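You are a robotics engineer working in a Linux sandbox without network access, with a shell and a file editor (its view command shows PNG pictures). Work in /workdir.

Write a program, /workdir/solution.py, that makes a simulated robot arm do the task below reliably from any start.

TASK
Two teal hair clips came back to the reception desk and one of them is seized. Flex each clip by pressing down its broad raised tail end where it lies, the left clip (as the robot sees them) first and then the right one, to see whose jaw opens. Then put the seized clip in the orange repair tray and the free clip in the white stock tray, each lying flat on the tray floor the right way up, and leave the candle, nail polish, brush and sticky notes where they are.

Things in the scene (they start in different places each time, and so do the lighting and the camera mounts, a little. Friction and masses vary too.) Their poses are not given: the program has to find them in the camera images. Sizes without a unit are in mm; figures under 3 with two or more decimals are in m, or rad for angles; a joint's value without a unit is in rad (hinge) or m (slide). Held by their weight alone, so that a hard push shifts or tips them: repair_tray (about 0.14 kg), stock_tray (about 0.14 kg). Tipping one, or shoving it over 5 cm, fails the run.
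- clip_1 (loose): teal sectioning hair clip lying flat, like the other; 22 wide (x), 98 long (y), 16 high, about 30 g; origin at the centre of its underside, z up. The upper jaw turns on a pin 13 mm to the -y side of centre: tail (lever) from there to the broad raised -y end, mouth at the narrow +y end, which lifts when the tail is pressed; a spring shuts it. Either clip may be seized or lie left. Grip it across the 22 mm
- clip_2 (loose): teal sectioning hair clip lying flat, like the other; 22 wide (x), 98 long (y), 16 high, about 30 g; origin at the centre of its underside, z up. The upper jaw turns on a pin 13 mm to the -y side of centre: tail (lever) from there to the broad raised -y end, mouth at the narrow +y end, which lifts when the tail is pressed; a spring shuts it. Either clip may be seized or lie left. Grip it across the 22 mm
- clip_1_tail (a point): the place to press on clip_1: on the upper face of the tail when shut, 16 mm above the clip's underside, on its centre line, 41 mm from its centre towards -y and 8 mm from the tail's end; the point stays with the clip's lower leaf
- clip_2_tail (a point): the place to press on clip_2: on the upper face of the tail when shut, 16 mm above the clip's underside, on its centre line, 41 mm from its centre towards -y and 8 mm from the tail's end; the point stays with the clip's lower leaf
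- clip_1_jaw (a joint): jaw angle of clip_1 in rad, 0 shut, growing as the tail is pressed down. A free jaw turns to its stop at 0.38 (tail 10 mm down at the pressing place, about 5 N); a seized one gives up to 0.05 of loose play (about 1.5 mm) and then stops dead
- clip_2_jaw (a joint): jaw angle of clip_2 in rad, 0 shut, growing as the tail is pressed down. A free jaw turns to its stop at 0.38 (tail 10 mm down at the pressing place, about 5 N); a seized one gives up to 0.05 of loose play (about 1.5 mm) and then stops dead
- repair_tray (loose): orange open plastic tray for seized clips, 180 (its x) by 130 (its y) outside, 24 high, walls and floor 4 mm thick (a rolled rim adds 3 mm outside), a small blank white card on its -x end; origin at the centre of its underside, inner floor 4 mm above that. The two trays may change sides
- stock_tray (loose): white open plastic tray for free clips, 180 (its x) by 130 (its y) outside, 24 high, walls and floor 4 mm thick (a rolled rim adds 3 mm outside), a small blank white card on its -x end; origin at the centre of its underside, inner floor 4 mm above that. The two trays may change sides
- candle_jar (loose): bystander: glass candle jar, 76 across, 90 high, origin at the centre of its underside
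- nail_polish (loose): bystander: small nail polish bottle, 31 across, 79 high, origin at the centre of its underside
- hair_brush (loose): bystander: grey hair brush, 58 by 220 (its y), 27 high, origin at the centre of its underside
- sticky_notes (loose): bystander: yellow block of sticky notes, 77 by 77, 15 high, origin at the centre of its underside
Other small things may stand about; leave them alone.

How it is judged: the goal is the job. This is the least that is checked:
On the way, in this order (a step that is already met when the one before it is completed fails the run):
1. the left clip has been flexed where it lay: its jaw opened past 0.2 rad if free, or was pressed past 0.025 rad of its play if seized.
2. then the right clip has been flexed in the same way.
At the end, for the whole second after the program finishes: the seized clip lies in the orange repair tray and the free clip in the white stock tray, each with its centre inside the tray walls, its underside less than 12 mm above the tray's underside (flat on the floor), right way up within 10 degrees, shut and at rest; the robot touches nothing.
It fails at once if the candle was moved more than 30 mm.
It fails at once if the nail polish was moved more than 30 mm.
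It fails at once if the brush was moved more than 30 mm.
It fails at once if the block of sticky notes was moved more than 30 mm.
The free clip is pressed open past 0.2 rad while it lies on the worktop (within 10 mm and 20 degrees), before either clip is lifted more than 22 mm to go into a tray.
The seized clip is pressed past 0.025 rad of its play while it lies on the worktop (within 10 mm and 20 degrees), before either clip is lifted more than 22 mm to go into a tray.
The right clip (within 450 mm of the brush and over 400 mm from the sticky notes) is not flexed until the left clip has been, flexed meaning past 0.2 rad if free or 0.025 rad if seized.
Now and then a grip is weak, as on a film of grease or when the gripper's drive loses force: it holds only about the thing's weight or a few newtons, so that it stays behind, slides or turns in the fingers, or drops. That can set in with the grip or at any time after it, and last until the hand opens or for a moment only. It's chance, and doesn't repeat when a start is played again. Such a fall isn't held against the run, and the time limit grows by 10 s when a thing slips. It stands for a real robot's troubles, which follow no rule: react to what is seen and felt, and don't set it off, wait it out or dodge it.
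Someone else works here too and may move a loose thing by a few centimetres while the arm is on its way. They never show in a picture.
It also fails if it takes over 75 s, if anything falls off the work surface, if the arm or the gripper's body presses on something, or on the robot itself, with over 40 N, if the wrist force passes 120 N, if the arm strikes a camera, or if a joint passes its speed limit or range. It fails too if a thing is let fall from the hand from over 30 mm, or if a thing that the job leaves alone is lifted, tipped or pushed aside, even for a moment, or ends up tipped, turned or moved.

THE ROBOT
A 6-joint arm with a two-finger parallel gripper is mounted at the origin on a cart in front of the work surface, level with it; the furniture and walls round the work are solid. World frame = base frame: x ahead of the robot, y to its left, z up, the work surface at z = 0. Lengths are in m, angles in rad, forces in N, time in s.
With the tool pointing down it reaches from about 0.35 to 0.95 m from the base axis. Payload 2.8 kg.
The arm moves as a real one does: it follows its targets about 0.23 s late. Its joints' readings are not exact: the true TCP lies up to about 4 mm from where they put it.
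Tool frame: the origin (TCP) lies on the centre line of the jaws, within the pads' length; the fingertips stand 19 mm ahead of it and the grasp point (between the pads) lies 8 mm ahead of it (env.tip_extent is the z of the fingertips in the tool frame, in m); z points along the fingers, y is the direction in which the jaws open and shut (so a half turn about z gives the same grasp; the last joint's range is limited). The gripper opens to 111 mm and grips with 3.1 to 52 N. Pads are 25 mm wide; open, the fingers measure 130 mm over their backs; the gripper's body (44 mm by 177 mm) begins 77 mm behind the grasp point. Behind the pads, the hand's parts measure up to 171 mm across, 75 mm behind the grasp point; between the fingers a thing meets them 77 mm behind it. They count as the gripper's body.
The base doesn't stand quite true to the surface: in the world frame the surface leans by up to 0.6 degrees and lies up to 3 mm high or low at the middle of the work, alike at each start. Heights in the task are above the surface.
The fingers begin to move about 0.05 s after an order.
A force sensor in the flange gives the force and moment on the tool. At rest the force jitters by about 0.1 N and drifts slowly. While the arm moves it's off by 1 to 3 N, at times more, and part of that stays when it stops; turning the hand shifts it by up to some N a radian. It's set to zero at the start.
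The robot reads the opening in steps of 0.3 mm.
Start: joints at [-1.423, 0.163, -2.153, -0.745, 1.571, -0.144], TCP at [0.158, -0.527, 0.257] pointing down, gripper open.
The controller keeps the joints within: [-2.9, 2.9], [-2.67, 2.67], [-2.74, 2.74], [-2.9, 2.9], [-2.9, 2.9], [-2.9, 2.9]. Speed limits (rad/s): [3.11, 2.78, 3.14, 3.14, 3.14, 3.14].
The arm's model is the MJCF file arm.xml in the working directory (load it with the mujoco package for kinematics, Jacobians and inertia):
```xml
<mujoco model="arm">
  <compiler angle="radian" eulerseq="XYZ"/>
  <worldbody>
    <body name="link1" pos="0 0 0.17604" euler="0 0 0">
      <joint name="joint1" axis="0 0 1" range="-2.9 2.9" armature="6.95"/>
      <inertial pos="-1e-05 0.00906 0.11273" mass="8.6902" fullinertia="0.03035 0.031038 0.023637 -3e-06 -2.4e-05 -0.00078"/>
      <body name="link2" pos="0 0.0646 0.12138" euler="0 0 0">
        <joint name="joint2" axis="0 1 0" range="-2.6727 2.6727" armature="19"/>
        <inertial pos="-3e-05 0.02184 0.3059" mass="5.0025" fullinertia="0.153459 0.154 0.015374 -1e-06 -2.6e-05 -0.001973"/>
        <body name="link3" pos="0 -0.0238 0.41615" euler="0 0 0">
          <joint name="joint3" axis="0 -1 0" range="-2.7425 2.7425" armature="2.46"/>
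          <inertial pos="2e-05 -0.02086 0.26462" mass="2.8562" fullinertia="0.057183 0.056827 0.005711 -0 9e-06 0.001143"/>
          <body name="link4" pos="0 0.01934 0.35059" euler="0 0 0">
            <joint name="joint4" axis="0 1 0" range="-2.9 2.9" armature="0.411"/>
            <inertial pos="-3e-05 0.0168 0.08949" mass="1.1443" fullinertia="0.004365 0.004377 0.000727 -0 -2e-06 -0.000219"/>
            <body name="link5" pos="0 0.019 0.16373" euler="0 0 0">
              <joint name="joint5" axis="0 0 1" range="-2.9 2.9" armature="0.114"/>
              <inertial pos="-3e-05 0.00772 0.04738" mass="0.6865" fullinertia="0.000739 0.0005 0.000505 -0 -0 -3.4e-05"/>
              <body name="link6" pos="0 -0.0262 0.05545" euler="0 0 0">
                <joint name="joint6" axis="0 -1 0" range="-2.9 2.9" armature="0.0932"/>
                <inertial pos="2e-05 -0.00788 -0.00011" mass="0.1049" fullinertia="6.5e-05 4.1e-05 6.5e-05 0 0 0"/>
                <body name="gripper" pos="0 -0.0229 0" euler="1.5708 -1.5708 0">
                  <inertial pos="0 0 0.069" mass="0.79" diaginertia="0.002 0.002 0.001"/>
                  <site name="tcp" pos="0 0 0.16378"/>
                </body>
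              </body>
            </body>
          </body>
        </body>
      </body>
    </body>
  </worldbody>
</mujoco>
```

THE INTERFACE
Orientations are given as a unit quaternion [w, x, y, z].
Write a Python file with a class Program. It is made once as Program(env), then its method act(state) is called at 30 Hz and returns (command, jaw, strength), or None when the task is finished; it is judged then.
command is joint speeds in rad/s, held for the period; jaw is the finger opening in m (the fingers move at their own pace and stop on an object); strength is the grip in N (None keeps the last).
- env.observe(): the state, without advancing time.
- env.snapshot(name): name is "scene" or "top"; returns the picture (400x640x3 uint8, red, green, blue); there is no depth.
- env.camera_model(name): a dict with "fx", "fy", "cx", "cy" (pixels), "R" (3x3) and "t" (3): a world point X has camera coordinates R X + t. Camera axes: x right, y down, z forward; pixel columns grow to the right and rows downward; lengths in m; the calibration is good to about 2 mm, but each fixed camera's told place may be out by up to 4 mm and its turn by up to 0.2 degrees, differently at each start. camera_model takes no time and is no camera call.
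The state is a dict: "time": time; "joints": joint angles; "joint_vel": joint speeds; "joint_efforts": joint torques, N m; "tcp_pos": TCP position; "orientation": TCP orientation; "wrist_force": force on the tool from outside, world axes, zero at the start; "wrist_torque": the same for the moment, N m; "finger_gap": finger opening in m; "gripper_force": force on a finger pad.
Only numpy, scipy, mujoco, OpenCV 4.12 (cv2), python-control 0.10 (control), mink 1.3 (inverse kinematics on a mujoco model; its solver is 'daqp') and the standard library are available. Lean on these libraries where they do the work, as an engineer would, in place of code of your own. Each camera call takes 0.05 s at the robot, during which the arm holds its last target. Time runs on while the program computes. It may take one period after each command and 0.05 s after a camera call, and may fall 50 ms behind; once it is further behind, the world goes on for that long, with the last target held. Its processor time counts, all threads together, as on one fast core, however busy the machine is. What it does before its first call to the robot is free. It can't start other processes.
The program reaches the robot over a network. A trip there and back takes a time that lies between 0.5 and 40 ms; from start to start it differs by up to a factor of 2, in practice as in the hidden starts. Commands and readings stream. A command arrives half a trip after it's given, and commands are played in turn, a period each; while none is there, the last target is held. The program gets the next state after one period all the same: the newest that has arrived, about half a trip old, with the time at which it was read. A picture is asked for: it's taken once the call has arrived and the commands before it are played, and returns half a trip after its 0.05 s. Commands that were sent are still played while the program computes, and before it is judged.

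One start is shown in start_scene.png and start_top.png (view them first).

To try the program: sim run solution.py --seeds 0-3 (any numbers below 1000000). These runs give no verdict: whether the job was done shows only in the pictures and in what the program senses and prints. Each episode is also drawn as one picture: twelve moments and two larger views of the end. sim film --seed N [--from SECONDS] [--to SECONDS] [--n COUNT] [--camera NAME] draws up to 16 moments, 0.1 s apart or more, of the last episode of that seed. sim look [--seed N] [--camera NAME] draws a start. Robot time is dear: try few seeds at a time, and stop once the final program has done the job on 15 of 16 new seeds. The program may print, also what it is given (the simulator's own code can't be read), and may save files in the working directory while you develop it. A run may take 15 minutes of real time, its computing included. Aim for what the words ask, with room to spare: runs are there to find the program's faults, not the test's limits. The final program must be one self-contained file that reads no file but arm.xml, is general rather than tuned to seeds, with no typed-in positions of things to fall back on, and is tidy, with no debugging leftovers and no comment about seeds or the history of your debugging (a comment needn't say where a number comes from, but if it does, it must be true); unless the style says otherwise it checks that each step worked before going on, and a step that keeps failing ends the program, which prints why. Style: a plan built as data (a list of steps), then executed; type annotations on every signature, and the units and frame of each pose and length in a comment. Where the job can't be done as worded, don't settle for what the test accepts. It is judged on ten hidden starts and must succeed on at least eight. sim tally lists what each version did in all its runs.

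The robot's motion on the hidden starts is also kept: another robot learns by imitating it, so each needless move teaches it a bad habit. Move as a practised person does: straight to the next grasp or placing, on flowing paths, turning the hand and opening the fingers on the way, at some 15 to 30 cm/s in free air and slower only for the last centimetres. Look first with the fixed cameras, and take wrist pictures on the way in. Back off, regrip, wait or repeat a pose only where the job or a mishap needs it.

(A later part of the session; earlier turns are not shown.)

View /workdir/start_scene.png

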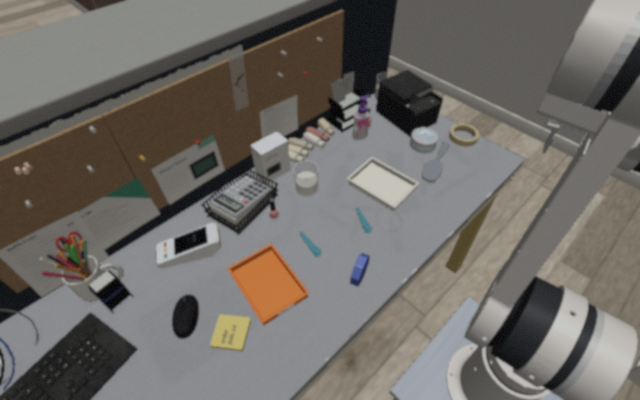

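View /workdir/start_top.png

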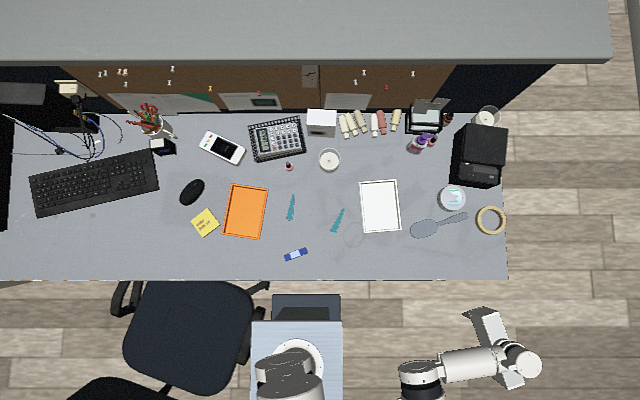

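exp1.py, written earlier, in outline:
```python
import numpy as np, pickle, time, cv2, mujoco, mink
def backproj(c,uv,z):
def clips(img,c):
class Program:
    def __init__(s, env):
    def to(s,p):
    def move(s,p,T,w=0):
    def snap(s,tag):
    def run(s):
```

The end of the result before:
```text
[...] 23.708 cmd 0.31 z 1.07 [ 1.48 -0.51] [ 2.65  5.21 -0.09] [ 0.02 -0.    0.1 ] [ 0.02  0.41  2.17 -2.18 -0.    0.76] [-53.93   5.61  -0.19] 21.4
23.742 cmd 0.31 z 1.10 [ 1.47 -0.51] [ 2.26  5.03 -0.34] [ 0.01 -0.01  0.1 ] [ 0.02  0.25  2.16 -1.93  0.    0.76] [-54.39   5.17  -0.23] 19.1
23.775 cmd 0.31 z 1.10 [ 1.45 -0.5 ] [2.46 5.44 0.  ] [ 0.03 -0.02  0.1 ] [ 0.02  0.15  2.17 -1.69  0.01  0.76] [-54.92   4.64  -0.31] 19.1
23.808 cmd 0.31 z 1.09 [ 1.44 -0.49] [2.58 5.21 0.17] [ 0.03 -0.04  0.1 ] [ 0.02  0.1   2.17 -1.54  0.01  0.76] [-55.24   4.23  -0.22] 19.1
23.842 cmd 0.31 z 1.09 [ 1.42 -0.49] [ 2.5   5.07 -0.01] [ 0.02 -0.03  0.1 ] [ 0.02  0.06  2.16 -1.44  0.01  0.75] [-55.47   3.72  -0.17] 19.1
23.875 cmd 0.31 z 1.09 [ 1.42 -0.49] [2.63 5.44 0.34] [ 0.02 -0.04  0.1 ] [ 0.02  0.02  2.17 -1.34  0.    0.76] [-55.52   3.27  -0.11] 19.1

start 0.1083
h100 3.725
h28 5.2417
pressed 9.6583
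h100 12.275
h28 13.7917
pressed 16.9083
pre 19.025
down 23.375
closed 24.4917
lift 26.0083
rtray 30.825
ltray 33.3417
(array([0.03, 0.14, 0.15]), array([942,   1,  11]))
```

```bash
cd /workdir; cat > shape.py <<'E'
import pickle,glob,cv2,numpy as np
from scipy.optimize import least_squares
from exp1 import clips
np.set_printoptions(precision=2,suppress=True,linewidth=200)
def proj(c,X):
    P=X@c['R'].T+c['t'];return np.c_[c['fx']*P[:,0]/P[:,2]+c['cx'],c['fy']*P[:,1]/P[:,2]+c['cy']]
def body(s):
    wt,wm,ht,hm,we,L=s
    pts=[(-L,we,ht),(-L+6,wt,ht-1),(L,wm,hm),(-L,we,0),(-L+6,wt,0),(L,wm,0)]
    return np.array([(x,k*w,h) for x,w,h in pts for k in(-1,1)])*1e-3
def sil(c,p,B,uv,soft):
    co,si=np.cos(p[2]),np.sin(p[2]);X=B@np.array([[co,si,0],[-si,co,0],[0,0,1]])+[p[0],p[1],0]
    q=proj(c,X);h=q[cv2.convexHull(q.astype('f4'),returnPoints=False)[:,0]]
    e=np.roll(h,-1,0)-h;n=np.c_[e[:,1],-e[:,0]]/np.linalg.norm(e,axis=1)[:,None]
    d=(uv@n.T-(h*n).sum(1)).max(1);return 1/(1+np.exp(np.clip(d/soft,-30,30)))
D=[]
for f in sorted(glob.glob('data/g*.pkl')):
    d=pickle.load(open(f,'rb'))
    for n in('top','scene'):
        c=d[n+'_cam'];im=d[n][0].astype('f4')
        t=cv2.GaussianBlur(im,(0,0),1. if n=='top' else .5);t=(t[...,1]+t[...,2])/2-t[...,0]
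        cs=clips(d[n][0],c);assert len(cs)==2,(f,n,cs)
        for p in cs:
            v,u=np.mgrid[:400,:640];uv=np.c_[u.ravel(),v.ravel()]
            k=sil(c,p,body([11,5,16,6,8,49]),uv,1.)>.012
            e=t.ravel()[k];lo,hi=np.percentile(e,25),np.percentile(e,95)
            D.append((n,c,p,uv[k],(e-lo)/(hi-lo),lo,hi))
def fit(s):
    R=[];P=[]
    for n,c,p,uv,e,lo,hi in D:
        r=least_squares(lambda x:sil(c,x,body(s[:6]),uv,s[6 if n=='top' else 7])*s[8]-e,p,x_scale=[.001,.001,.02],diff_step=None)
        R.append(r.fun);P.append(r.x)
    return np.concatenate(R),np.array(P)
r=least_squares(lambda s:fit(s)[0],[11,5,16,6,8,49,.6,.6,1.],diff_step=1e-2,max_nfev=8);print(r.x,np.sqrt(np.mean(r.fun**2)))
P=fit(r.x)[1].reshape(-1,2,2,3)
dd=(P[:,0]-P[:,1]).reshape(-1,6)*[1e3,1e3,57,1e3,1e3,57];print(dd,dd.mean(0),dd.std(0));print(P[:,0].reshape(-1,6))
print(np.array([(x[5],x[6]) for x in D]).reshape(-1,8))
E
time python shape.py
```

```bash
cd /workdir; cat > occ.py <<'E'
import pickle,glob,cv2,numpy as np,mujoco,itertools
d=pickle.load(open(sorted(glob.glob('exp/e*'))[0],'rb'))
m=mujoco.MjModel.from_xml_path('arm.xml');D=mujoco.MjData(m)
def proj(c,X):
    P=X@c['R'].T+c['t'];return np.c_[c['fx']*P[:,0]/P[:,2]+c['cx'],c['fy']*P[:,1]/P[:,2]+c['cy']]
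def cyl(ax,c,r,lo,hi):
    a=np.linspace(0,2*np.pi,12,endpoint=False);o=[i for i in range(3) if i!=ax];out=[]
    for e in(lo,hi):
        p=np.zeros((12,3));p[:,o[0]]=r*np.cos(a);p[:,o[1]]=r*np.sin(a);p[:,ax]=e;out.append(p+c)
    return np.vstack(out)
box=lambda *r:np.array(list(itertools.product(*r)))
def parts(g):
  return [('link2',box((-.055,.055),(0,.075),(0,.416))),('link3',cyl(1,[0,0,0],.08,-.08,.1)),('link3',box((-.05,.05),(-.07,.0),(0,.35))),
  ('link4',cyl(1,[0,0,0],.052,-.06,.055)),('link4',cyl(2,[0,.019,0],.036,0,.19)),('link6',cyl(1,[0,0,0],.032,-.04,.075)),
  ('gripper',box((-.022,.022),(-.0885,.0885),(.015,.095))),
  ('gripper',box((-.0125,.0125),(g/2,g/2+.012),(.095,.183))),('gripper',box((-.0125,.0125),(-g/2,-g/2-.012),(.095,.183)))]
rows=[]
for i in (3,8,12):
    p=d['pics'][i];D.qpos[:]=p['state']['joints'];mujoco.mj_kinematics(m,D);r=[]
    for n in('top','scene'):
        im=cv2.resize(p[n],None,fx=2,fy=2)
        for b,X in parts(p['state']['finger_gap']):
            q=proj(d['cams'][n],X@D.body(b).xmat.reshape(3,3).T+D.body(b).xpos)*2+.5
            cv2.polylines(im,[cv2.convexHull(q.astype('i4'))],True,(255,0,0))
        r.append(im[200:,250:900] if n=='top' else im[100:700,350:])
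    rows.append(np.hstack(r))
cv2.imwrite('O.png',np.vstack(rows)[...,::-1])
E
python occ.py
```

View /workdir/O.png

```text
[10.15  3.93 10.94  0.15  4.4  46.75  0.54  0.66  1.04] 0.02716159229939754
[[-3.52  2.37  0.42 -3.41  2.47  0.57]
 [ 7.59  0.88  0.65  7.5   1.16  0.45]
 [ 6.11 -4.87  0.19  6.16 -5.74  0.84]
 [-2.57 -2.7   1.   -3.32 -1.88  0.84]
 [-2.42  1.35  0.43 -3.28  2.35  0.65]
 [-0.98  5.16  0.81 -2.65  5.99  0.29]
 [-2.97  2.62  1.13 -2.65  3.35  1.1 ]
 [-0.09 -0.61  1.03 -0.15  0.03  0.93]
 [ 5.43 -1.64  0.66  5.72 -2.05  0.28]
 [-5.86 -2.38  0.36 -6.11 -1.62  0.7 ]
 [-1.91 -0.79  0.47 -2.98  0.2   1.04]
 [-0.27  0.2   0.64 -1.47  1.2   1.08]] [-0.12 -0.03  0.65 -0.55  0.45  0.73] [4.05 2.62 0.28 4.27 2.92 0.28]
[[ 0.5   0.02 -0.44  0.54 -0.1  -0.24]
 [ 0.53  0.03 -0.16  0.54 -0.14 -0.15]
 [ 0.53  0.02 -0.06  0.56 -0.12 -0.  ]
 [ 0.55  0.02 -0.12  0.51 -0.15  0.36]
 [ 0.55 -0.   -0.18  0.53 -0.11  0.2 ]
 [ 0.51  0.   -0.08  0.55 -0.11  0.13]
 [ 0.52  0.04  0.29  0.55 -0.14 -0.13]
 [ 0.55  0.03  0.14  0.55 -0.15  0.27]
 [ 0.53  0.01  0.06  0.56 -0.16 -0.43]
 [ 0.51  0.02 -0.04  0.55 -0.12 -0.43]
 [ 0.54  0.03 -0.23  0.54 -0.15 -0.11]
 [ 0.56 -0.01 -0.35  0.53 -0.15  0.34]]
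[[  3.    69.44   2.82  68.29  -6.43  50.34  -6.8   50.19]
 [ -8.25  64.04  -8.36  64.34  -8.44  39.72  -7.49  40.57]
 [  7.13  71.29   5.98  71.98  -3.03  52.01  -3.36  51.62]
 [ -7.2   65.78  -7.35  68.76  -6.64  49.91  -6.44  49.63]
 [ 14.9   74.26  14.41  75.7    6.28  62.1    6.04  61.63]
 [ 10.7   71.48  10.07  71.62   3.98  52.19   4.16  51.72]
 [ 11.13  72.14  10.23  71.85   0.21  48.47   0.81  48.99]
 [  7.76  70.43   7.5   70.3    2.38  53.07   1.75  51.32]
 [ 10.56  73.3   10.27  72.59   3.63  59.36   3.33  58.01]
 [  9.12  59.77   8.11  58.6    2.51  47.83   1.94  47.14]
 [  2.14  69.71   1.84  69.46  -8.77  45.53  -8.76  46.  ]
 [ -1.62  57.38  -2.29  55.89 -11.49  35.12 -12.31  33.97]]

real	0m13.293s
user	0m21.821s
sys	0m0.280s
```

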